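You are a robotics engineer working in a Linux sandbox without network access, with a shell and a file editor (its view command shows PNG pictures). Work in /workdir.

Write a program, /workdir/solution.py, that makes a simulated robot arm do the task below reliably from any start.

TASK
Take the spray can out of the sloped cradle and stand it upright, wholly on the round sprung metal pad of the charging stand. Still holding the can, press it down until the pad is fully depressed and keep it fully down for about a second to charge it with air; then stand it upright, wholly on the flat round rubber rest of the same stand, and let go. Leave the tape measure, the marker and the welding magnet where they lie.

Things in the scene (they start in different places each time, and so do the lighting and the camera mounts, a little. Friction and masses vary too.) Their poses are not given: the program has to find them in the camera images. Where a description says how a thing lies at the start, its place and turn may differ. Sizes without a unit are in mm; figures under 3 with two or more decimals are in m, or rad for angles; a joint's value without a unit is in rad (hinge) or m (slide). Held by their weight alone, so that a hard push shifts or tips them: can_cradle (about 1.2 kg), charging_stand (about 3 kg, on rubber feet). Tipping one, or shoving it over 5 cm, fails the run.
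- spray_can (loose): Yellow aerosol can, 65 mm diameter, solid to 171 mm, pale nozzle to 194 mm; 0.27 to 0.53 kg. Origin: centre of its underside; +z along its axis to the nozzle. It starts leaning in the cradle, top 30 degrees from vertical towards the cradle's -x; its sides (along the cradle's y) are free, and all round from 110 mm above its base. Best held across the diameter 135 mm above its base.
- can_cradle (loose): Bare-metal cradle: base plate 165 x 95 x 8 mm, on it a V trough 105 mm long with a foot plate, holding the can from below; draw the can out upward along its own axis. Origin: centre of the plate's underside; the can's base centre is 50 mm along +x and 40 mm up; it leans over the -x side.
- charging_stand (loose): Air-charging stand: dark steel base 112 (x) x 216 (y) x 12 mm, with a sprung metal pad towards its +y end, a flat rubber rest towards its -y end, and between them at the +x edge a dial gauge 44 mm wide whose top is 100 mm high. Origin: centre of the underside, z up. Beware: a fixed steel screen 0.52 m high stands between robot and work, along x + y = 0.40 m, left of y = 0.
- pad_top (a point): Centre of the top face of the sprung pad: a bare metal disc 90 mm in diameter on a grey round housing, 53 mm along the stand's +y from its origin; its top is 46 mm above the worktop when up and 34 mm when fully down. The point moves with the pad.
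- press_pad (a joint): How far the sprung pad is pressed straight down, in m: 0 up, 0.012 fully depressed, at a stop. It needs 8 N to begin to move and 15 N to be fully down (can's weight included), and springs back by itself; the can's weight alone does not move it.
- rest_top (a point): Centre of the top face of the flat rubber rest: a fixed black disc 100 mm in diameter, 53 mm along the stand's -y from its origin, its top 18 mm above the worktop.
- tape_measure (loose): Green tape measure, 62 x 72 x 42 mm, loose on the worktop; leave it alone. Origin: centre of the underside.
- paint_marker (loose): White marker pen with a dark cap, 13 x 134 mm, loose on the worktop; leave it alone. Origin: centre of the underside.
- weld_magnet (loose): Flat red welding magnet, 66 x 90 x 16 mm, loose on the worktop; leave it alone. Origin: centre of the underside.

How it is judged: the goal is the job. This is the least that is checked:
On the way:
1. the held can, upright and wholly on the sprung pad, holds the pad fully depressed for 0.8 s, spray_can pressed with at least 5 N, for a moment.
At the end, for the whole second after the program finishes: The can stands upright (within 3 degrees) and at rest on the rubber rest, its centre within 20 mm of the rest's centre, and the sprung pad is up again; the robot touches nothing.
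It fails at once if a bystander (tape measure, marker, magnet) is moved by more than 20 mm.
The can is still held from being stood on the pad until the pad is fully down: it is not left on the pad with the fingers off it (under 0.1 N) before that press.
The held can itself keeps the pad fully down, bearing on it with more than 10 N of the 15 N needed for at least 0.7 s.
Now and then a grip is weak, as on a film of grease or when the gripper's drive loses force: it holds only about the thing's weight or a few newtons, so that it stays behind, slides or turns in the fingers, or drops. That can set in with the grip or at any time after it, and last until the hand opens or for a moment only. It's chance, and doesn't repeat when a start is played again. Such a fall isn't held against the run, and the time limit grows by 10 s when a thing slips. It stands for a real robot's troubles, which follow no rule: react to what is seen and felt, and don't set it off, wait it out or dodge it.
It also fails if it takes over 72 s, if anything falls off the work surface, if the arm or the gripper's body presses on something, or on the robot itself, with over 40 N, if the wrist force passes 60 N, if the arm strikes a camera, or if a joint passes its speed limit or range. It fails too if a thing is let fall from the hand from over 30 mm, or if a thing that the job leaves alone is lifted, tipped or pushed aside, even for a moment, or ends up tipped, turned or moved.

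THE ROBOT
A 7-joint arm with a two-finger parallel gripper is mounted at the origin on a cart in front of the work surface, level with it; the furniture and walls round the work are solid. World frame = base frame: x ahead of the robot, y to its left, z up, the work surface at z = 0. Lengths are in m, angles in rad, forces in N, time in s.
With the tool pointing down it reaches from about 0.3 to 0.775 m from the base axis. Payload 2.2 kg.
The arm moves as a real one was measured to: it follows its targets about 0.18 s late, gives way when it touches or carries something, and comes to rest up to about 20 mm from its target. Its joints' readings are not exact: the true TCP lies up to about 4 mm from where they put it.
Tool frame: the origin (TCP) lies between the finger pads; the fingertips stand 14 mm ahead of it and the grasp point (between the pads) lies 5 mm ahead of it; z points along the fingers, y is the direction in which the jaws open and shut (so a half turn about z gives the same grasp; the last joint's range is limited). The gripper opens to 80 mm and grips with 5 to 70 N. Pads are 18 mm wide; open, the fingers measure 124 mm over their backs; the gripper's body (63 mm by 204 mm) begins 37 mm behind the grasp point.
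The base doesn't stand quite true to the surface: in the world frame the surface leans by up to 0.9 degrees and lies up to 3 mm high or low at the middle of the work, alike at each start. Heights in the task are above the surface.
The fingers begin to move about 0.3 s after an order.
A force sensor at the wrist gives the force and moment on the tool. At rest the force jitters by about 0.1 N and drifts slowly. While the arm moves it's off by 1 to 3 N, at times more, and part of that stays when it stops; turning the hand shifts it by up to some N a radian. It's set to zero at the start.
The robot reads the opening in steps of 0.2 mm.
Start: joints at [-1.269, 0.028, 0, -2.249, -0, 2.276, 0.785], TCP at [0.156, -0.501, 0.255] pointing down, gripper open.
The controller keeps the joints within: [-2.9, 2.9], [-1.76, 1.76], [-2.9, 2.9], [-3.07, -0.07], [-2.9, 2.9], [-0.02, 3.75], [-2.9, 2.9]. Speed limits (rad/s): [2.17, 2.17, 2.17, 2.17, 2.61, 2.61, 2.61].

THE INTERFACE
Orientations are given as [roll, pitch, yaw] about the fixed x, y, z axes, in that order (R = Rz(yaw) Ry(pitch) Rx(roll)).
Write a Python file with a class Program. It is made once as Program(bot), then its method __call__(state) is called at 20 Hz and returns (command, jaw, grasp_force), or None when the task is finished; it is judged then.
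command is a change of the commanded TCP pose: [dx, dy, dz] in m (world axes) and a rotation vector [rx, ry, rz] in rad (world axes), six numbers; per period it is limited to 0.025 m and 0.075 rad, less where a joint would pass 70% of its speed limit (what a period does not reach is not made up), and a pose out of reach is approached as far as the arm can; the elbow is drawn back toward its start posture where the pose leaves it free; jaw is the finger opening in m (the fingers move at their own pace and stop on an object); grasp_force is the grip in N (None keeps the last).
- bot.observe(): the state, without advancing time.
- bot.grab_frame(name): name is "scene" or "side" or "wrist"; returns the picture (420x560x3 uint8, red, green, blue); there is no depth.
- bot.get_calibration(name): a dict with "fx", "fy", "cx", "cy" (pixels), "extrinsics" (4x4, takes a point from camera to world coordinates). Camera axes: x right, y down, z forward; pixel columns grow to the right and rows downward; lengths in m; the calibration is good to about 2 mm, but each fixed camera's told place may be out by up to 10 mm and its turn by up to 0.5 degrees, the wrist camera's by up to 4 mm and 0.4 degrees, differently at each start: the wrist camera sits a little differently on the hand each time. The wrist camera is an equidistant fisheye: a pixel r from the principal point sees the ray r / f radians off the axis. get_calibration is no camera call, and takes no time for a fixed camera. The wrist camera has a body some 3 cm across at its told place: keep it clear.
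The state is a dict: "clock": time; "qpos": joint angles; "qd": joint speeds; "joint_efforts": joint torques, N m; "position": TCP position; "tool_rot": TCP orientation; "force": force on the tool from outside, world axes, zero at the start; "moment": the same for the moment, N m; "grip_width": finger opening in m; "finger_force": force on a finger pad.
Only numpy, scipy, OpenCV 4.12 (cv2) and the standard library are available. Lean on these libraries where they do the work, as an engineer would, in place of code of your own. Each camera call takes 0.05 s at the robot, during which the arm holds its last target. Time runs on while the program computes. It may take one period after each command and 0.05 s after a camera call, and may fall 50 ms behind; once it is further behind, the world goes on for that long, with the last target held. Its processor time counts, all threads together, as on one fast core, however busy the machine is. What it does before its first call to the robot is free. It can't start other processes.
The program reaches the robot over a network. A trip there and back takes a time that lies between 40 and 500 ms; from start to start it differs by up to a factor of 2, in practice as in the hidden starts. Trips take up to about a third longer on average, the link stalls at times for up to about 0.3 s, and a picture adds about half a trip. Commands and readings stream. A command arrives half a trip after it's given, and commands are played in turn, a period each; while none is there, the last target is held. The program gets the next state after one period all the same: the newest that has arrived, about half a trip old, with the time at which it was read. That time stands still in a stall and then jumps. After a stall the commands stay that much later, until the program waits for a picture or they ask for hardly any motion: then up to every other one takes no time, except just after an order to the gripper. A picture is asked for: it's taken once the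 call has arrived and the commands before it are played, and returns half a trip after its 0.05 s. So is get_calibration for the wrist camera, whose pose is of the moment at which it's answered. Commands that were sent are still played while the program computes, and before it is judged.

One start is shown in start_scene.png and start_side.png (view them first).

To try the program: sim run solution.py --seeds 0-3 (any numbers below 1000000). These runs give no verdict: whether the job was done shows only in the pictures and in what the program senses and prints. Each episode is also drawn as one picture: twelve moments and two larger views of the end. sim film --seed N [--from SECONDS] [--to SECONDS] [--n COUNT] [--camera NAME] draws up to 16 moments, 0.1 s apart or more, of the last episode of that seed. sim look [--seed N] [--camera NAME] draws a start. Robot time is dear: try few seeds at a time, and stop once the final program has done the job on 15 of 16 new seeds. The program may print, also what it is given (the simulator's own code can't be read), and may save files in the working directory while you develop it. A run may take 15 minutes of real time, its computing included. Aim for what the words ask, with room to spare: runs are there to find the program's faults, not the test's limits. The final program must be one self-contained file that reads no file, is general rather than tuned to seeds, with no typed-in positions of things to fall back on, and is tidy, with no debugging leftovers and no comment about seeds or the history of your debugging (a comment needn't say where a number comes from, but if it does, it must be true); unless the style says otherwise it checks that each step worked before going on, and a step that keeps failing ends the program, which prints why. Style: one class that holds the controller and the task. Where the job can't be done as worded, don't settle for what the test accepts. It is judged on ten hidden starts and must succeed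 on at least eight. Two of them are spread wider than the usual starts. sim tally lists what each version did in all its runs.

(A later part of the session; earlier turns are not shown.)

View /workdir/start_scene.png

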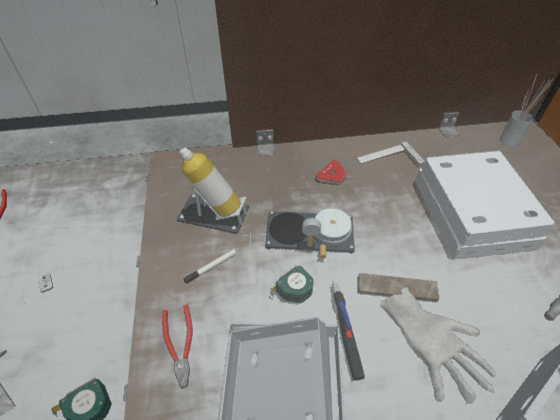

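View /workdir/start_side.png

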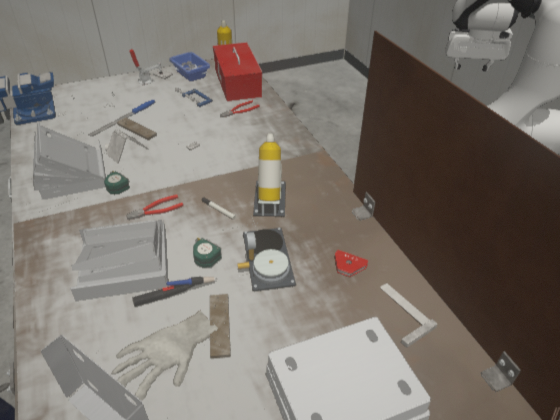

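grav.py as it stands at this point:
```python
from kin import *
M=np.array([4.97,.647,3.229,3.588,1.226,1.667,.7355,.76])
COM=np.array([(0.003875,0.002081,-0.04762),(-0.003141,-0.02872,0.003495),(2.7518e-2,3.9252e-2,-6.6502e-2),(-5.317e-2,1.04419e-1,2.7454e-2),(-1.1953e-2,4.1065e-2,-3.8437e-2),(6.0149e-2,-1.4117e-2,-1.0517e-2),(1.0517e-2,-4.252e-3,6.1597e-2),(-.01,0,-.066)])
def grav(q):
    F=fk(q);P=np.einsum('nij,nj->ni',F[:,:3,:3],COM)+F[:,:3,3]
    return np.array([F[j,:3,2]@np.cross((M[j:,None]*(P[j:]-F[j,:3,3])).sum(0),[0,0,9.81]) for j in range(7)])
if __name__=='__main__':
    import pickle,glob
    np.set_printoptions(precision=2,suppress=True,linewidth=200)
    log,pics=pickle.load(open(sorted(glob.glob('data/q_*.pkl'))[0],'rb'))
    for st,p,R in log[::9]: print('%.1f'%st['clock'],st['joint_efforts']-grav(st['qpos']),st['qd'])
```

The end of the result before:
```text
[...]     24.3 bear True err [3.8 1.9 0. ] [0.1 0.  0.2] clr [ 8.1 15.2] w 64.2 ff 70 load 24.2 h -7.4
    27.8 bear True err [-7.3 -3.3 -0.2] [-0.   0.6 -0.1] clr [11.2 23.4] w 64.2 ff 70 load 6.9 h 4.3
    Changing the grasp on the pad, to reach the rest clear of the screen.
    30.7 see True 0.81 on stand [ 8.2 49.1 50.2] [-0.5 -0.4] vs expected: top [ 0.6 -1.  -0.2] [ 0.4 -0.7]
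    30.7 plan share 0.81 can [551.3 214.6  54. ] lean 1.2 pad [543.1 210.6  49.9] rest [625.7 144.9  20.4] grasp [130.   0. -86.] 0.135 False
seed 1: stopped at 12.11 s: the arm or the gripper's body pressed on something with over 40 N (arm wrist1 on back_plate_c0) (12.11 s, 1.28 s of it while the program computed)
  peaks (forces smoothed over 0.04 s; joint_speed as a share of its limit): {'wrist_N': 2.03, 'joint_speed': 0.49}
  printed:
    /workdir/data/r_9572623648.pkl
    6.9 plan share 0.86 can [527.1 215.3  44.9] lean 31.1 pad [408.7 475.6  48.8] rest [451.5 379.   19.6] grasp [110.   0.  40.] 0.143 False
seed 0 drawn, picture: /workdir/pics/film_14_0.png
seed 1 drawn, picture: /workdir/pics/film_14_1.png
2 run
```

```bash
cd /workdir; cat > lg.py <<'E'
import pickle,sys,numpy as np,solution as S
from grav import grav
np.set_printoptions(precision=2,suppress=True,linewidth=250)
def load(f):
    o=[];f=open(f if '/' in f else 'data/r_%s.pkl'%f,'rb')
    try:
        while 1:o.append(pickle.load(f))
    except Exception:return o
if __name__=='__main__':
  L=load(sys.argv[1]);a,b,k=map(float,sys.argv[2:5]);P=S.Program(None);P.things['stand']=np.eye(4);P.cradle=np.zeros(3)
  for _,ph,st,w,c,j,h in [l for l in L if l[0]=='st' and a<=l[2]['clock']<=b][::int(k)]:
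    P.state=st;T=P.tool();e=P.difference(T,w);d=P.difference(c,T);q=st['qpos']
    if len(sys.argv)>5:print('%.2f'%st['clock'],ph[:4],(T[:3,3]*1000).round(1),'e',(e[:3]*1000).round(1),np.degrees(e[3:]).round(1),'cmd',(d[:3]*1000).round(1),np.degrees(d[3:]).round(1),'F',st['force'].round(1),'M',st['moment'],'%.1f %.1f'%(st['grip_width']*1000,st['finger_force']))
    else:print('%.2f'%st['clock'],ph[:4],P.to_vector(w),'q',q,'e',(e[:3]*1000).round(),'c%.0f'%(1000*P.clearance(P.frames(q[None]))[0,0]),(st['joint_efforts']-grav(q))[:4].round(1))
E
python3 lg.py 9572623648 6.5 13 4; python3 lg.py 9572672269 30 45 8;python3 lg.py 9572672269 18 30 4 f
```

View /workdir/pics/film_14_0.png

```text
6.50 trav [ 0.49  0.34  0.36  1.4   0.   -0.17] q [ 0.22  0.03  0.36 -2.01  0.11  2.16 -0.04] e [-10.  -6.  -4.] c51 [ 0.1 -0.4 -1.   2.5]
7.53 trav [ 0.5   0.33  0.35  1.43  0.01 -0.15] q [ 0.26  0.03  0.31 -2.01  0.11  2.16 -0.04] e [-16.   4.   2.] c51 [ 0.  -0.4 -1.   2.5]
7.72 trav [ 0.52  0.29  0.33  1.54  0.05 -0.07] q [ 0.26  0.03  0.31 -2.01  0.11  2.16 -0.05] e [-36.  37.  22.] c51 [-1.6  1.4 -2.8  1.9]
7.92 trav [ 0.54  0.25  0.31  1.67  0.1  -0.  ] q [ 0.27  0.06  0.27 -1.99  0.1   2.12 -0.16] e [-50.  57.  35.] c48 [-2.7  2.  -2.5  1.9]
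8.12 trav [0.57 0.21 0.28 1.8  0.14 0.07] q [ 0.26  0.12  0.21 -1.95  0.04  2.06 -0.3 ] e [-51.  60.  36.] c44 [-1.9  0.4 -1.3  2.1]
8.32 trav [0.59 0.18 0.26 1.92 0.19 0.15] q [ 0.24  0.21  0.17 -1.88 -0.04  2.01 -0.47] e [-47.  56.  31.] c37 [-1.4 -0.4 -0.9  2.2]
8.53 trav [0.6  0.16 0.25 1.97 0.21 0.19] q [ 0.23  0.29  0.13 -1.83 -0.13  1.98 -0.61] e [-34.  35.  17.] c29 [-1.2 -0.7 -0.7  2.3]
8.72 sett [0.6  0.16 0.25 1.97 0.21 0.19] q [ 0.23  0.35  0.1  -1.79 -0.22  1.98 -0.7 ] e [-15.   7.  -3.] c21 [ 0.4 -2.7  0.3  3.1]
8.93 sett [0.6  0.16 0.25 1.97 0.21 0.19] q [ 0.23  0.37  0.09 -1.78 -0.23  1.98 -0.73] e [-9.  0. -9.] c19 [ 0.6 -2.  -0.5  2.9]
9.12 sett [0.6  0.16 0.25 1.97 0.21 0.19] q [ 0.24  0.37  0.08 -1.77 -0.23  1.96 -0.73] e [-9.  2. -5.] c21 [-0.1 -0.6 -1.   2.5]
9.32 sett [0.6  0.16 0.25 1.97 0.21 0.19] q [ 0.26  0.38  0.06 -1.75 -0.24  1.94 -0.74] e [-7.  4. -0.] c24 [-0.5 -0.2 -1.3  2.3]
9.53 sett [0.6  0.16 0.25 1.97 0.21 0.19] q [ 0.28  0.38  0.05 -1.73 -0.25  1.92 -0.74] e [-4.  3.  2.] c26 [-0.2 -0.4 -1.1  2.3]
10.32 slid [0.6  0.16 0.25 1.98 0.21 0.19] q [ 0.3   0.41  0.02 -1.7  -0.26  1.91 -0.75] e [ 3. -0.  5.] c27 [-0.2 -0.7 -1.1  2.5]
10.53 slid [0.59 0.16 0.23 1.99 0.2  0.19] q [ 0.3   0.41  0.02 -1.7  -0.26  1.91 -0.75] e [ 7. -1. 21.] c27 [ 0.   0.1 -1.   1.3]
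10.72 slid [0.59 0.16 0.21 2.   0.2  0.19] q [ 0.31  0.42  0.01 -1.7  -0.26  1.91 -0.75] e [10. -1. 32.] c25 [-0.1  0.5 -1.  -0.5]
10.93 slid [0.59 0.16 0.19 2.01 0.19 0.19] q [ 0.32  0.43  0.   -1.73 -0.26  1.95 -0.75] e [12. -0. 33.] c19 [-0.2 -0.5 -1.1  0.2]
11.12 slid [0.58 0.16 0.18 2.01 0.19 0.18] q [ 0.32  0.44 -0.   -1.77 -0.26  2.01 -0.75] e [11. -1. 30.] c13 [-0.2 -0.8 -1.1  0.4]
11.32 sett [0.58 0.16 0.17 2.02 0.19 0.18] q [ 0.33  0.44 -0.01 -1.81 -0.26  2.06 -0.75] e [ 7. -1. 18.] c7 [-0.1 -0.8 -1.1  0.5]
11.53 sett [0.58 0.16 0.17 2.02 0.19 0.18] q [ 0.34  0.44 -0.02 -1.82 -0.26  2.08 -0.75] e [ 8.  0. 15.] c6 [-0.3  1.7 -1.1 -2.9]
11.72 sett [0.58 0.16 0.17 2.02 0.19 0.18] q [ 0.34  0.44 -0.02 -1.82 -0.26  2.09 -0.75] e [ 8.  0. 15.] c6 [-0.1  1.7 -1.  -3.1]
11.93 sett [0.58 0.16 0.17 2.02 0.19 0.18] q [ 0.35  0.44 -0.03 -1.82 -0.26  2.09 -0.75] e [ 9. -0. 15.] c6 [-0.   2.3 -0.8 -4.2]
30.00 slid [ 0.53  0.24  0.27  1.92 -0.    0.87] q [ 0.96  0.34 -0.34 -1.9  -0.78  1.85 -0.1 ] e [-2. -6. -8.] c23 [-0.5 -1.9 -0.1  1.6]
31.44 trav [ 0.53  0.25  0.27  1.93 -0.    0.84] q [ 0.96  0.34 -0.33 -1.89 -0.77  1.83 -0.11] e [-3. -4. -2.] c24 [-0.8 -2.3  0.2  1.9]
31.82 trav [0.53 0.25 0.27 1.95 0.01 0.74] q [ 0.96  0.33 -0.33 -1.89 -0.75  1.83 -0.13] e [-7. -6. -5.] c25 [-2.  -3.5 -0.1  2.5]
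32.25 trav [0.53 0.25 0.28 2.   0.03 0.57] q [ 0.94  0.31 -0.32 -1.89 -0.7   1.87 -0.18] e [-7. -8. -6.] c26 [-2.1 -3.4 -0.2  1.9]
32.65 trav [0.54 0.26 0.29 2.06 0.06 0.36] q [ 0.88  0.28 -0.3  -1.89 -0.59  1.94 -0.3 ] e [ -7.  -7. -13.] c30 [-1.8 -3.1  0.1  1.5]
33.05 trav [0.54 0.26 0.31 2.11 0.08 0.12] q [ 0.8   0.24 -0.26 -1.89 -0.39  2.   -0.49] e [ -9.  -6. -20.] c37 [-1.8 -3.1  0.   2.6]
33.45 trav [ 0.55  0.26  0.33  2.16  0.09 -0.12] q [ 0.7   0.22 -0.22 -1.86 -0.15  2.   -0.72] e [-10.  -3. -28.] c49 [-1.8 -2.9  0.1  2.5]
33.85 trav [ 0.55  0.26  0.36  2.21  0.1  -0.35] q [ 0.6   0.22 -0.18 -1.78  0.09  1.9  -0.92] e [-13.  -1. -32.] c60 [-1.8 -0.9  0.1  2.6]
34.25 trav [ 0.56  0.26  0.39  2.23  0.1  -0.55] q [ 0.49  0.24 -0.14 -1.67  0.3   1.73 -1.05] e [-17.   2. -32.] c72 [-1.8 -0.5  0.2  2.5]
34.65 trav [ 0.56  0.25  0.43  2.25  0.09 -0.71] q [ 0.37  0.3  -0.1  -1.53  0.46  1.55 -1.12] e [-16.   6. -34.] c72 [-1.7 -0.7  0.3  2.6]
35.05 trav [ 0.57  0.24  0.46  2.25  0.07 -0.85] q [ 0.26  0.36 -0.04 -1.39  0.59  1.39 -1.12] e [-15.  10. -33.] c58 [-1.7 -0.7  0.4  2.5]
35.45 trav [ 0.57  0.24  0.49  2.25  0.05 -0.96] q [ 0.16  0.41  0.02 -1.27  0.7   1.27 -1.12] e [-14.  11. -32.] c47 [-1.7 -0.7  0.5  2.5]
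35.85 trav [ 0.58  0.23  0.52  2.24  0.03 -1.05] q [ 0.06  0.46  0.09 -1.17  0.79  1.18 -1.08] e [-12.  13. -28.] c39 [-1.7 -0.6  0.6  2.5]
36.24 trav [ 0.58  0.21  0.55  2.22  0.   -1.13] q [-0.03  0.51  0.17 -1.08  0.86  1.13 -1.03] e [-11.  15. -22.] c35 [-1.6 -0.5  0.7  2.4]
36.65 trav [ 0.59  0.2   0.56  2.21 -0.02 -1.18] q [-0.1   0.55  0.25 -1.01  0.91  1.1  -0.97] e [ -9.  16. -14.] c33 [-1.6 -0.4  0.8  2.4]
37.05 trav [ 0.59  0.19  0.57  2.19 -0.04 -1.23] q [-0.17  0.58  0.31 -0.96  0.95  1.09 -0.94] e [-7. 16. -5.] c34 [-1.7 -0.3  0.8  2.3]
37.45 trav [ 0.6   0.18  0.57  2.18 -0.06 -1.27] q [-0.22  0.59  0.37 -0.95  0.97  1.09 -0.92] e [-6. 14.  7.] c37 [-1.7 -0.2  0.8  2.2]
37.85 trav [ 0.6   0.17  0.55  2.17 -0.07 -1.3 ] q [-0.27  0.61  0.42 -0.95  0.97  1.09 -0.92] e [-5. 11. 22.] c41 [-1.7 -0.   0.8  0.6]
38.25 trav [ 0.6   0.17  0.53  2.17 -0.08 -1.33] q [-0.31  0.62  0.46 -0.98  0.97  1.09 -0.93] e [-3.  8. 40.] c45 [-1.6  0.   0.9  0.2]
38.64 trav [ 0.6   0.16  0.49  2.17 -0.08 -1.36] q [-0.35  0.62  0.48 -1.06  0.97  1.11 -0.99] e [-1.  5. 58.] c51 [-1.6 -0.1  0.9  0.3]
39.05 trav [ 0.6   0.16  0.44  2.19 -0.07 -1.4 ] q [-0.39  0.63  0.5  -1.16  0.97  1.13 -1.07] e [ 1.  3. 72.] c51 [-1.6  0.4  0.8  0.1]
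39.45 trav [ 0.6   0.16  0.38  2.21 -0.05 -1.44] q [-0.4   0.66  0.5  -1.24  0.94  1.16 -1.15] e [ 2.  1. 78.] c36 [-1.6  0.2  0.9  0.3]
39.85 trav [ 0.6   0.16  0.32  2.23 -0.03 -1.47] q [-0.41  0.72  0.51 -1.29  0.9   1.18 -1.22] e [ 2. -1. 76.] c26 [-1.5 -0.   0.9  0.4]
40.25 trav [ 0.59  0.16  0.28  2.25 -0.02 -1.5 ] q [-0.41  0.8   0.51 -1.32  0.85  1.19 -1.28] e [ 2. -3. 65.] c27 [-0.5 -0.4  1.1  0.4]
40.65 trav [ 0.59  0.16  0.25  2.27 -0.   -1.52] q [-0.4   0.88  0.51 -1.32  0.81  1.2  -1.31] e [-0. -4. 46.] c26 [-0.1 -0.8  1.3  1.4]
41.05 sett [ 0.59  0.16  0.25  2.27 -0.   -1.52] q [-0.4   0.93  0.52 -1.32  0.79  1.21 -1.33] e [-4. -1. 21.] c22 [-0.3 -1.1  1.3  2.7]
41.45 sett [ 0.59  0.16  0.25  2.27 -0.   -1.52] q [-0.4   0.96  0.52 -1.31  0.78  1.21 -1.33] e [-5.  0. 12.] c20 [-0.7 -0.9  1.3  2.5]
41.85 sett [ 0.59  0.16  0.25  2.27 -0.   -1.52] q [-0.4   0.97  0.53 -1.28  0.75  1.21 -1.33] e [-2.  0. 10.] c19 [ 0.1 -0.3  1.3  2.3]
42.25 sett [ 0.59  0.16  0.25  2.27 -0.   -1.52] q [-0.38  1.01  0.54 -1.23  0.71  1.21 -1.34] e [3. 2. 2.] c13 [-0.3 -0.5  1.2  2.3]
42.65 sett [ 0.59  0.16  0.25  2.27 -0.   -1.52] q [-0.37  1.04  0.54 -1.18  0.69  1.18 -1.34] e [ 3.  1. -3.] c9 [-0.4 -0.7  1.3  2.4]
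43.54 slid [ 0.59  0.17  0.25  2.28 -0.   -1.52] q [-0.37  1.05  0.55 -1.18  0.69  1.16 -1.34] e [ 2. -2. -2.] c9 [-1.6 -1.6  1.3  1.2]
43.88 slid [ 0.58  0.18  0.22  2.46 -0.01 -1.52] q [-0.37  1.05  0.55 -1.18  0.68  1.15 -1.34] e [ 11. -19.  21.] c9 [2.  0.8 1.9 1.5]
18.06 slid [544.3 214.1 229. ] e [ 1.2 -0.4  4.8] [-0.4 -0.3 -0.3] cmd [12.1  3.5 13.3] [-2.8 -2.6 -1. ] F [ -3.1 -10.3  -0.6] M [ 1.37  0.72 -0.08] 64.2 69.9
18.26 slid [544.3 214.1 228.7] e [ 1.6  0.2 15.5] [-0.5  0.2 -0.4] cmd [11.3  2.8  2.1] [-2.6 -2.9 -0.9] F [ -3.1 -10.4  -0.2] M [ 1.35  0.7  -0.07] 64.2 69.9
18.46 sett [543.6 213.5 223.3] e [ 1.  -0.2 13.3] [-0.9  0.1 -0.8] cmd [11.6  3.2  4.3] [-2.2 -2.8 -0.4] F [ -2.8 -10.5   0.4] M [ 1.34  0.69 -0.07] 64.2 69.9
18.66 sett [542.7 213.  214.8] e [ 0.1 -0.7  4.7] [-1.4  0.  -1. ] cmd [12.4  3.7 12.6] [-1.4 -2.6  0.1] F [ -2.8 -10.   -0.8] M [ 1.44  0.7  -0.08] 64.2 70.0
18.85 sett [543.  213.1 213. ] e [ 0.4 -0.6  3. ] [-1.5 -0.  -1. ] cmd [12.   3.6 13.4] [-0.7 -2.6  0.4] F [ -3.1 -10.1  -0. ] M [ 1.38  0.7  -0.09] 64.2 70.0
19.06 sett [544.8 214.1 212.8] e [2.2 0.4 2.8] [-1.  -0.3 -0.7] cmd [ 9.2  2.2 12.3] [-0.7 -2.2  0.5] F [ -2.7 -10.6  -0.1] M [ 1.37  0.7  -0.08] 64.2 70.0
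19.26 sett [546.5 215.  212.5] e [3.9 1.3 2.5] [-0.5 -0.5 -0.5] cmd [ 5.9  0.4 11.4] [-0.9 -1.8  0.4] F [ -3.  -10.1  -0.1] M [ 1.36  0.71 -0.08] 64.2 70.0
19.46 sett [546.4 215.  210.9] e [3.9 1.3 0.9] [-0.3 -0.4 -0.3] cmd [ 3.8 -0.6 12.4] [-1.1 -1.6  0.3] F [ -2.9 -10.2  -0.2] M [ 1.35  0.74 -0.08] 64.2 70.0
19.66 sett [545.3 214.1 208.6] e [ 2.7  0.3 -1.4] [-0.3 -0.2 -0.2] cmd [ 3.3 -0.4 15. ] [-1.  -1.7  0.3] F [-2.7 -9.7  0.1] M [ 1.37  0.74 -0.08] 64.2 69.9
19.85 sett [544.3 213.4 207.3] e [ 1.7 -0.3 -2.7] [-0.4 -0.1 -0.1] cmd [ 3.2 -0.1 17.6] [-0.9 -1.7  0.2] F [ -2.8 -10.3  -0.1] M [ 1.36  0.73 -0.09] 64.2 69.9
20.06 sett [543.7 213.3 207.1] e [ 1.1 -0.4 -2.9] [-0.4 -0.1 -0.1] cmd [ 3.1 -0.2 19.3] [-0.7 -1.7  0.2] F [ -2.6 -10.1  -0. ] M [ 1.35  0.72 -0.07] 64.2 69.9
20.26 bear [543.1 213.3 208.4] e [ 0.5 -0.4  0.2] [-0.3 -0.1 -0.1] cmd [ 3.2 -0.3 14.6] [-0.7 -1.7  0.2] F [ -2.6 -10.2  -0.1] M [ 1.37  0.73 -0.08] 64.2 70.0
20.46 bear [542.4 213.  208.8] e [-0.1 -0.8  0.2] [-0.2 -0.1 -0.1] cmd [ 3.8 -0.1  9.1] [-0.8 -1.6  0.2] F [ -2.5 -10.3  -0.1] M [ 1.32  0.7  -0.06] 64.2 69.9
20.66 bear [540.9 212.3 205.7] e [-1.7 -1.4  0.2] [-0.1  0.2  0.1] cmd [5.6 0.7 7.3] [-0.9 -1.9 -0.1] F [ -2.3 -10.4  -0.5] M [ 1.35  0.72 -0.08] 64.2 69.9
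20.85 bear [539.5 211.6 202.8] e [-3.1 -2.1  0.2] [-0.   0.4  0.3] cmd [7.6 1.6 5.2] [-1.1 -2.2 -0.3] F [ -2.6 -10.5   0.2] M [ 1.33  0.73 -0.08] 64.2 69.9
21.06 bear [538.7 211.2 200.7] e [-3.8 -2.6  0.2] [0.1 0.3 0.2] cmd [8.4 2.2 2.3] [-1.3 -2.1 -0.5] F [ -3.1 -10.4   1.7] M [ 1.1   0.68 -0.11] 64.2 69.9
21.26 bear [538.8 210.9 200.5] e [-3.8 -2.8  0.2] [0.1 0.2 0.1] cmd [ 7.4  2.4 -2.5] [-1.5 -1.7 -0.5] F [ -3.5 -10.4   4.9] M [ 0.64  0.61 -0.21] 64.2 69.9
21.46 bear [538.8 210.9 200.3] e [-3.8 -2.8  0.2] [0.1 0.2 0.1] cmd [ 6.2  2.2 -7.4] [-1.6 -1.3 -0.6] F [ -3.7 -10.1   6.9] M [ 0.38  0.46 -0.21] 64.2 69.9
21.66 bear [538.5 210.9 198.7] e [-4.1 -2.8  0.2] [0.  0.1 0. ] cmd [  6.7   2.6 -10.7] [-1.6 -1.1 -0.6] F [-2.4 -9.7  7.4] M [ 0.39  0.05 -0.01] 64.2 69.9
21.86 bear [538.4 210.8 196. ] e [-4.2 -2.9  0.2] [-0.1  0.1 -0. ] cmd [  6.6   2.8 -13. ] [-1.6 -0.8 -0.6] F [-2.1 -9.9  9.4] M [ 0.19 -0.03  0.  ] 64.2 69.9
22.05 bear [538.3 210.9 193.7] e [-4.2 -2.8  0.2] [-0.1  0.1 -0. ] cmd [  6.4   2.9 -15.7] [-1.6 -0.6 -0.6] F [-2.4 -9.7 10.8] M [ 0.05 -0.15  0.01] 64.2 69.9
22.15 bear [538.3 210.9 192.5] e [-4.3 -2.8  0.2] [-0.1  0.1 -0. ] cmd [  6.5   3.  -17. ] [-1.6 -0.5 -0.7] F [-2.3 -9.6 11.1] M [-0.03 -0.21  0.  ] 64.2 69.9
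22.46 bear [538.3 210.9 189.8] e [-4.3 -2.8  0.2] [-0.2  0.1 -0. ] cmd [  6.3   3.1 -17.7] [-1.5 -0.3 -0.7] F [-2.1 -9.3 12.6] M [-0.19 -0.33  0.01] 64.2 69.9
22.66 bear [538.3 210.9 189.6] e [-4.3 -2.8  0.2] [-0.3  0.1 -0. ] cmd [  6.9   3.5 -22. ] [-1.5 -0.2 -0.8] F [-2.4 -9.5 12.8] M [-0.21 -0.27 -0.03] 64.2 69.9
22.86 bear [538.4 210.9 188.4] e [-4.2 -2.8  0.2] [-0.3  0.1  0.1] cmd [  7.5   3.9 -25.1] [-1.4 -0.1 -0.9] F [-2.  -9.1 13.6] M [-0.29 -0.37 -0.  ] 64.2 69.9
23.06 bear [538.4 211.  188. ] e [-4.1 -2.7  0.2] [-0.4  0.1  0.1] cmd [  5.7   3.4 -27.5] [-1.4  0.4 -1. ] F [ -4.1 -10.   17.7] M [-1.   -0.15 -0.29] 64.2 69.9
23.26 bear [538.5 211.  188. ] e [-4.1 -2.7  0.2] [-0.4  0.   0.1] cmd [  4.6   3.2 -29.3] [-1.3  0.8 -1.2] F [ -4.9 -10.1  20. ] M [-1.39 -0.08 -0.42] 64.2 69.9
23.46 bear [538.5 211.  187.9] e [-4.1 -2.7  0.2] [-0.5  0.   0.1] cmd [  4.2   3.2 -30.5] [-1.2  1.2 -1.3] F [ -4.7 -10.   21.3] M [-1.53 -0.21 -0.41] 64.2 69.9
23.66 bear [538.5 211.  187.9] e [-4.1 -2.7  0.2] [-0.5  0.   0.1] cmd [  4.4   3.5 -31.4] [-1.1  1.3 -1.4] F [ -4.7 -10.   22.1] M [-1.65 -0.29 -0.38] 64.2 69.9
23.86 bear [538.4 211.  187.9] e [-4.2 -2.7  0.2] [-0.5  0.   0. ] cmd [  4.9   3.8 -31.9] [-1.   1.5 -1.4] F [ -4.7 -10.2  22.8] M [-1.81 -0.31 -0.31] 64.2 69.9
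24.06 bear [538.4 211.  187.8] e [-4.1 -2.7  0.2] [-0.4  0.  -0.1] cmd [  5.5   4.2 -32.2] [-1.1  1.6 -1.3] F [ -5.1 -10.4  23.2] M [-2.01 -0.22 -0.37] 64.2 69.9
24.06 bear [538.4 211.  187.8] e [-4.1 -2.7  0.2] [-0.4  0.  -0.1] cmd [  5.5   4.2 -32.2] [-1.1  1.6 -1.3] F [ -5.1 -10.4  23.2] M [-2.01 -0.22 -0.37] 64.2 69.9
24.45 bear [538.5 211.  187.8] e [-4.  -2.7  0.2] [-0.2  0.  -0.4] cmd [  6.4   4.8 -24.5] [-1.2  1.7 -0.9] F [ -5.6 -11.   24.5] M [-2.33 -0.02 -0.49] 64.2 70.0
24.66 bear [538.6 211.  187.8] e [-4.  -2.7  0.2] [-0.2  0.  -0.5] cmd [  7.4   5.3 -16.6] [-1.2  1.7 -0.7] F [ -5.7 -10.7  24.5] M [-2.33 -0.01 -0.49] 64.2 70.0
24.86 bear [538.7 211.  188. ] e [-3.9 -2.7  0.2] [-0.1  0.1 -0.6] cmd [ 10.8   6.7 -10.1] [-1.3  1.2 -0.5] F [ -4.8 -10.7  20.1] M [-1.65 -0.02 -0.38] 64.2 70.0
25.06 bear [538.9 211.1 188.1] e [-3.6 -2.6  0.2] [-0.   0.2 -0.7] cmd [15.4  8.5 -5.2] [-1.3  0.5 -0.2] F [ -4.3 -10.9  15.8] M [-1.02  0.01 -0.3 ] 64.2 69.9
25.26 bear [539.4 211.3 188.3] e [-3.2 -2.4  0.2] [ 0.1  0.3 -0.6] cmd [19.2 10.  -1.9] [-1.4 -0.3  0. ] F [ -5.4 -11.3  13.2] M [-0.78  0.43 -0.51] 64.2 70.0
25.46 bear [541.8 212.  190.5] e [-0.8 -1.7  0.2] [ 0.1  0.1 -0.5] cmd [19.2 10.3 -1. ] [-1.5 -0.5  0.1] F [ -5.  -11.1  11.8] M [-0.59  0.43 -0.44] 64.2 70.0
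25.66 bear [545.6 213.4 192.7] e [ 3.  -0.4  0.2] [ 0.1 -0.  -0.3] cmd [16.1  9.5 -0.7] [-1.6 -0.6  0. ] F [ -4.6 -10.9  10.8] M [-0.47  0.71 -0.37] 64.2 70.0
25.86 bear [548.3 214.6 193.6] e [5.7 0.9 0.2] [ 0.1 -0.1 -0.1] cmd [12.3  8.   0.7] [-1.6 -0.5 -0.1] F [ -4.5 -11.1  10.3] M [-0.4   0.84 -0.35] 64.2 70.0
26.06 bear [549.8 215.6 194.7] e [7.2 1.9 0.2] [ 0.  -0.2  0. ] cmd [9.5 6.5 1.7] [-1.6 -0.5 -0.3] F [ -4.4 -11.3  10.1] M [-0.32  0.86 -0.32] 64.2 70.0
26.26 bear [550.  216.  195.3] e [7.5 2.3 0.2] [ 0.  -0.3  0.1] cmd [7.9 5.3 2.8] [-1.7 -0.4 -0.4] F [ -4.2 -11.4   9.3] M [-0.28  0.85 -0.31] 64.2 70.0
26.46 bear [550.1 216.2 195.7] e [7.5 2.4 0.2] [-0.  -0.3  0.1] cmd [6.4 4.3 4.2] [-1.7 -0.3 -0.5] F [ -4.3 -11.5   9.1] M [-0.24  0.85 -0.3 ] 64.2 70.0
26.66 bear [550.1 216.3 196. ] e [7.5 2.6 0.2] [-0.  -0.4  0.1] cmd [4.6 3.1 5.5] [-1.7 -0.2 -0.6] F [ -4.3 -11.4   9. ] M [-0.2   0.86 -0.32] 64.2 70.0
26.86 bear [550.  216.3 196.2] e [7.4 2.6 0.2] [-0.1 -0.4  0.1] cmd [3.  2.1 6.8] [-1.7 -0.1 -0.6] F [ -4.1 -11.4   8.7] M [-0.12  0.75 -0.25] 64.2 70.0
26.92 bear [550.  216.3 196.3] e [7.4 2.6 0.2] [-0.1 -0.4  0.1] cmd [2.1 1.6 7.4] [-1.7 -0.  -0.7] F [ -3.8 -11.3   8.6] M [-0.09  0.73 -0.22] 64.2 70.0
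27.26 bear [549.9 216.3 197.2] e [7.3 2.6 0.2] [-0.2 -0.4  0.1] cmd [1.2 0.9 7.5] [-1.6  0.1 -0.7] F [ -2.9 -10.6   7.9] M [ 0.11  0.56 -0.1 ] 64.2 70.0
27.46 bear [549.7 216.3 198.3] e [7.2 2.6 0.2] [-0.2 -0.5  0. ] cmd [-0.   0.1  7.4] [-1.6  0.2 -0.7] F [ -2.8 -10.6   7.5] M [ 0.21  0.55 -0.08] 64.2 70.0
27.65 bear [549.7 216.2 198.9] e [7.1 2.5 0.2] [-0.2 -0.5 -0. ] cmd [-1.6 -0.9  7.7] [-1.6  0.3 -0.7] F [ -2.8 -10.3   7.1] M [ 0.3   0.51 -0.07] 64.2 70.0
27.85 wait [549.6 216.2 199.7] e [7.  2.5 0.6] [-0.2 -0.5 -0.1] cmd [-2.3 -1.3  7.4] [-1.6  0.4 -0.7] F [ -2.9 -10.2   6.7] M [ 0.39  0.49 -0.05] 64.2 70.0
28.06 wait [549.5 216.1 200.5] e [7.  2.4 1.4] [-0.2 -0.6 -0.1] cmd [-2.2 -1.2  6.6] [-1.6  0.4 -0.6] F [ -2.5 -10.    6.4] M [ 0.51  0.47 -0.02] 64.2 70.0
28.26 wait [549.5 216.1 200.6] e [6.9 2.4 1.5] [-0.2 -0.6 -0.1] cmd [-2.1 -1.2  6.5] [-1.6  0.4 -0.6] F [-2.5 -9.7  5.6] M [0.6  0.43 0.  ] 64.2 70.0
28.42 wait [548.6 215.4 199.5] e [6.  1.7 0.4] [-0.3 -0.4 -0.1] cmd [-1.3 -0.5  7.5] [-1.5  0.3 -0.6] F [ -3.  -10.3   4.3] M [ 0.71  0.49 -0.07] 73.5 0.0
28.42 wait [548.6 215.4 199.5] e [6.  1.7 0.4] [-0.3 -0.4 -0.1] cmd [-1.3 -0.5  7.5] [-1.5  0.3 -0.6] F [ -3.  -10.3   4.3] M [ 0.71  0.49 -0.07] 73.5 0.0
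28.86 slid [547.5 214.3 198.2] e [ 5.   0.4 -1.5] [-0.4 -0.3 -0.2] cmd [-0.6  0.7  9.6] [-1.3  0.1 -0.5] F [ -2.3 -10.1   4. ] M [ 0.71  0.47 -0.07] 79.9 0.0
29.06 slid [547.5 214.3 198.2] e [  7.   -5.  -14.1] [-0.4 -0.3 -0.2] cmd [-4.3  5.7 22.5] [-1.3  0.2 -0.5] F [ -2.4 -10.2   4.1] M [ 0.7   0.48 -0.05] 79.9 0.0
29.26 slid [546.8 214.9 200.1] e [  9.2 -12.5 -30.8] [-0.5 -0.3 -0.2] cmd [-8.  12.6 39.3] [-1.1  0.4 -0.5] F [ -2.5 -10.7   3.4] M [ 0.74  0.49 -0.06] 79.9 0.0
29.46 slid [542.1 219.9 213.9] e [  7.5 -15.4 -35.5] [-0.6 -0.6 -0.3] cmd [-7.3 15.1 43.8] [-0.8  0.8 -0.3] F [ -2.9 -10.2   3.8] M [ 0.73  0.5  -0.08] 79.9 0.0
29.66 slid [535.7 227.3 234. ] e [  3.8 -15.4 -32.7] [-0.5 -0.7 -0.1] cmd [-3.6 15.  40.9] [-0.8  1.1 -0.6] F [ -2.5 -10.3   3.6] M [ 0.7   0.49 -0.08] 79.9 0.0
29.85 slid [530.7 233.7 252.1] e [ -0.4 -11.3 -19.8] [-0.3 -0.5  0.1] cmd [ 1.1 11.3 28.3] [-0.9  1.1 -0.7] F [-2.4 -9.9  3.6] M [ 0.69  0.49 -0.08] 79.9 0.0
```

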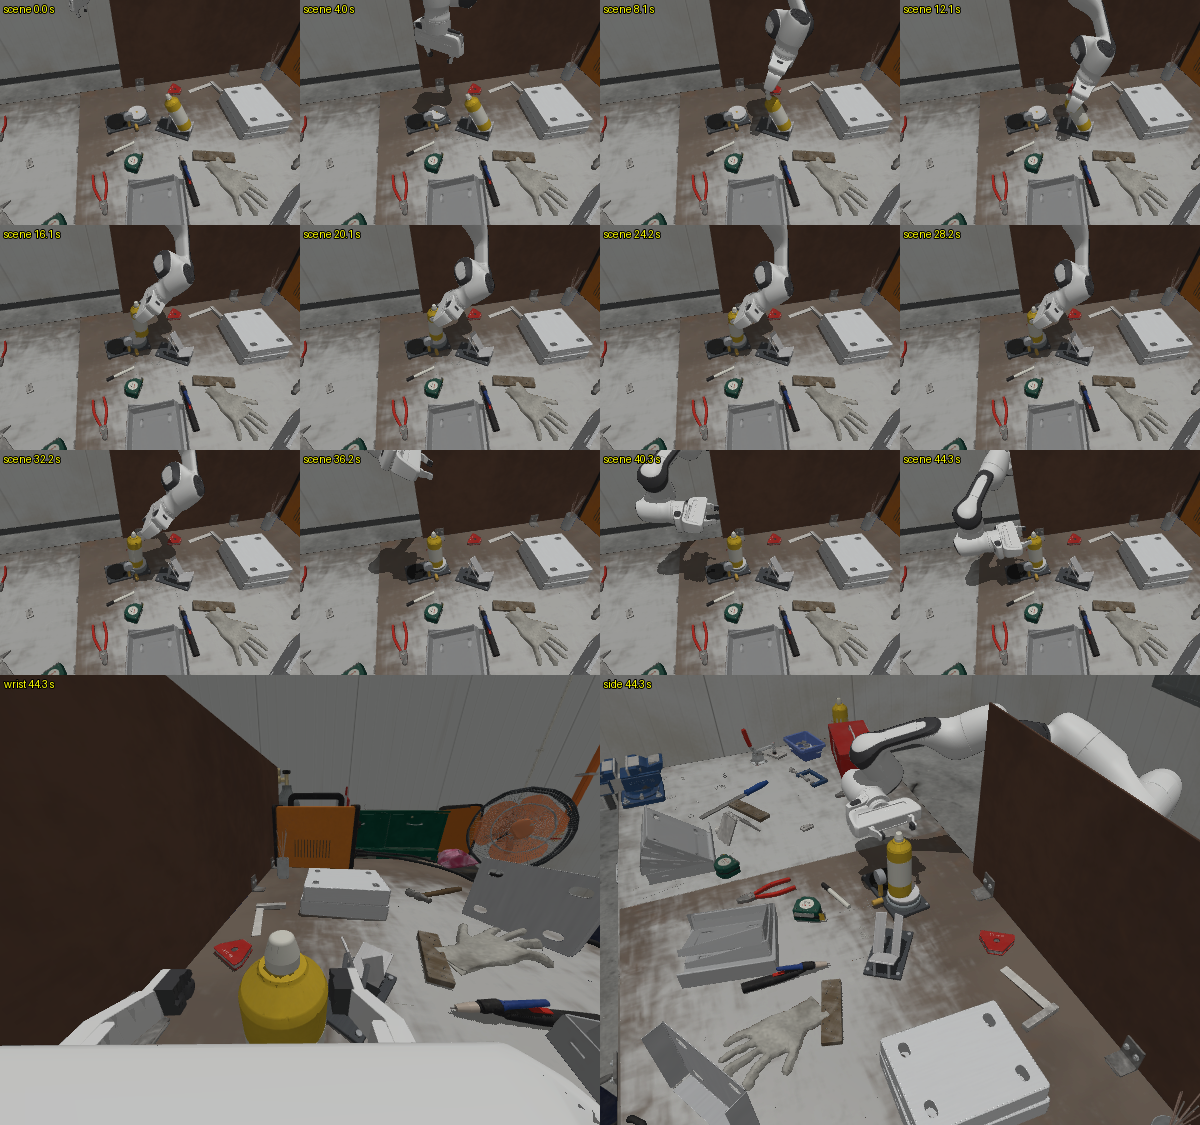

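```bash
cd /workdir; cat > id3.py <<'E'
from lg import *
import glob
from scipy.spatial.transform import Rotation as Rot
np.set_printoptions(precision=4)
P=S.Program(None);A=[];b=[];tt=[]
H=P.frames(S.HOME[None],0.)[0,7]
logs=[]
for f in glob.glob('data/r_*.pkl'):
    L=[l for l in load(f) if l[0]=='st'];q0=L[0][2]['qpos'];T0=P.frames(q0[None])[0,7];o=[]
    for l in L:
        c=l[4].copy();c[:3,3]+=H[:3,3]-T0[:3,3];c[:3,:3]=c[:3,:3]@T0[:3,:3].T@H[:3,:3];o.append((l[2],c))
    logs.append(o)
for f in glob.glob('data/[qc]_*.pkl'):
    L=pickle.load(open(f,'rb'))[0];T0=P.frames(L[0][0]['qpos'][None],0.)[0,7];o=[]
    for st,p,R in L:
        c=np.eye(4);c[:3,3]=p+H[:3,3]-T0[:3,3];c[:3,:3]=R@T0[:3,:3].T@H[:3,:3];o.append((st,c))
    logs.append(o)
w=np.r_[1,1,1,.3,.3,.3]
for L in logs:
    for i in range(12,len(L)):
        st=L[i][0];q=st['qpos']
        if np.linalg.norm(P.difference(L[i-8][1],L[i][1])*w)<.012:
            F=P.frames(q[None],0.);J=P.jacobian(F)[0];e=P.difference(L[i-5][1],F[0,7]);g=grav(q)
            A.append(np.c_[J*(st['joint_efforts']-g),J,(J*g)[:,[1,3]]]*w[:,None]);b.append(e*w)
A=np.vstack(A);b=np.hstack(b);x=np.linalg.lstsq(np.vstack([A,.05*np.eye(16)]),np.r_[b,np.zeros(16)])[0];print(1/x[:7],x[7:],b.std(),(A@x-b).reshape(-1,6).std(0))
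Q=np.array([[.0301,.3961,.1051,-1.7317,-.067,2.12,.84],[0.5968, 0.2552, -0.1295, -2.0208, -0.9246, 2.1397, 2.7869],[l for l in load('9572623648') if l[0]=='st'][-5][2]['qpos']]);print(Q)
for F in P.frames(Q):
    Ti=np.linalg.inv(F[4]);a=(Ti@[.4,0,.52,1])[:3];d=Ti[:3,:3]@[-.7071,.7071,0];print('corner',a,'edge',*[a+d*(s-a[1])/d[1] for s in(-.04,0,.04,.08)])
E
python3 id3.py; python3 -c "
from lg import *
for l in load('9572623648')[-22::2]+load('9572672269')[-6:]:
    st=l[2];print(st['clock'],st['joint_efforts']-grav(st['qpos']))"
```

```text
[337.0793 296.282  695.1029 242.6248  64.7045  46.7225  24.6785] [ 0.0012  0.0016 -0.0001  0.0147  0.0002 -0.005  -0.0017 -0.0001 -0.0005] 0.005034948381601409 [0.0042 0.0024 0.0024 0.0018 0.0021 0.0014]
[[ 0.0301  0.3961  0.1051 -1.7317 -0.067   2.12    0.84  ]
 [ 0.5968  0.2552 -0.1295 -2.0208 -0.9246  2.1397  2.7869]
 [ 0.344   0.4417 -0.0252 -1.8223 -0.2597  2.0884 -0.7479]]
corner [ 0.0401 -0.0418 -0.1761] edge [ 0.0408 -0.04   -0.1773] [ 0.0565  0.     -0.2023] [ 0.0722  0.04   -0.2274] [ 0.0879  0.08   -0.2524]
corner [ 0.1683 -0.0899 -0.165 ] edge [ 0.1249 -0.04   -0.1825] [ 0.0902  0.     -0.1965] [ 0.0554  0.04   -0.2105] [ 0.0206  0.08   -0.2246]
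corner [ 0.0532 -0.1194 -0.2108] edge [ 0.0585 -0.04   -0.2406] [ 0.0612  0.     -0.2557] [ 0.0639  0.04   -0.2707] [ 0.0666  0.08   -0.2858]
10.975 [-0.23 -0.7  -1.11  0.3  -0.62  0.4  -0.29]
11.075 [-0.19 -0.84 -1.08  0.41 -0.62  0.4  -0.25]
11.175 [-0.14 -0.67 -1.05  0.32 -0.62  0.4  -0.21]
11.2667 [-0.13 -0.61 -1.06  0.37 -0.64  0.39 -0.16]
11.375 [-0.13  1.08 -0.89 -2.05 -0.18  0.62 -0.1 ]
11.4667 [-0.23  1.72 -1.05 -2.93 -0.37  0.38 -0.14]
11.575 [-0.24  1.64 -1.05 -2.89 -0.29  0.4  -0.15]
11.675 [-0.16  1.58 -0.99 -2.83 -0.22  0.43 -0.16]
11.7667 [-0.1   1.81 -0.94 -3.29 -0.09  0.44 -0.14]
11.875 [-0.03  2.15 -0.86 -3.9   0.08  0.43 -0.14]
11.975 [-0.03  2.44 -0.85 -4.42  0.24  0.43 -0.12]
43.875 [ 1.99  0.77  1.94  1.54 -0.72 -1.2  -0.12]
44.0417 [ 0.93  0.32  1.55  1.91 -0.41 -0.8  -0.19]
44.0917 [-1.03 -0.71  0.96  2.37 -0.42 -0.76 -0.14]
44.1417 [-0.49 -0.48  1.18  2.49 -0.68 -1.19 -0.15]
44.1917 [ 0.12 -0.23  1.43  2.44 -0.64 -1.23 -0.19]
44.2417 [ 0.56 -0.03  1.57  2.3  -0.6  -1.18 -0.2 ]
```

```bash
cd /workdir; python3 - <<'E'
s=open('id3.py').read();s=s[:s.index('for L in logs:')]+'''
for L in logs:
    R={}
    for i in range(12,len(L)):
        st=L[i][0];q=st['qpos']
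        if np.linalg.norm(P.difference(L[i-8][1],L[i][1])*w)<.008:
            F=P.frames(q[None],0.);J=P.jacobian(F)[0];R[i]=(J*(st['joint_efforts']-grav(q)-[0,-1.3,0,1.5,0,0,0])*w[:,None],P.difference(L[i-5][1],F[0,7])*w)
            for k in(10,20,40):
                if i-k in R and np.linalg.norm(P.difference(L[i-k][1],L[i][1])*w)<.05:A.append(R[i][0]-R[i-k][0]);b.append(R[i][1]-R[i-k][1])
A=np.vstack(A);b=np.hstack(b);x=np.linalg.lstsq(A,b)[0];print(1/x,b.std(),(A@x-b).reshape(-1,6).std(0))
P.things['stand']=np.eye(4);P.cradle=np.zeros(3)
Q=np.array([l[2]['qpos'] for l in load('9572672269')[-4:]]);print(Q,P.clearance(P.frames(Q))[:,0]);F=P.frames(Q)[-1]
for k in(2,3):print(P.apply(np.linalg.inv(F[k]),np.array([[.4,0,.52],[.37,.03,.52],[.34,.06,.52],[.4,0,.45],[.4,0,.4]])))
print(P.apply(F[2],[.0825,.11,0]))
'''
exec(s)
E
```

```text
[-3070.1597   258.6612   614.0365   279.2455    58.1203    42.2587    27.9414] 0.0025586491633101858 [0.0022 0.0013 0.0011 0.0011 0.0009 0.0007]
[[-0.3428  1.0854  0.5547 -1.1363  0.6401  1.0909 -1.3428]
 [-0.3326  1.0961  0.5547 -1.1236  0.6341  1.0825 -1.3428]
 [-0.3224  1.1075  0.5549 -1.1088  0.626   1.0712 -1.3428]
 [-0.3116  1.1206  0.5551 -1.0902  0.6157  1.0552 -1.3428]] [ 0.0006 -0.0022 -0.005  -0.008 ]
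[[0.0629 0.1044 0.1084]
 [0.0591 0.1296 0.0745]
 [0.0552 0.1548 0.0406]
 [0.1165 0.0713 0.0777]
 [0.1547 0.0477 0.0559]]
[[-0.1052  0.0325 -0.1044]
 [-0.0769  0.0135 -0.1296]
 [-0.0486 -0.0055 -0.1548]
 [-0.0534  0.066  -0.0713]
 [-0.0163  0.0898 -0.0477]]
[0.3175 0.0422 0.4602]
```

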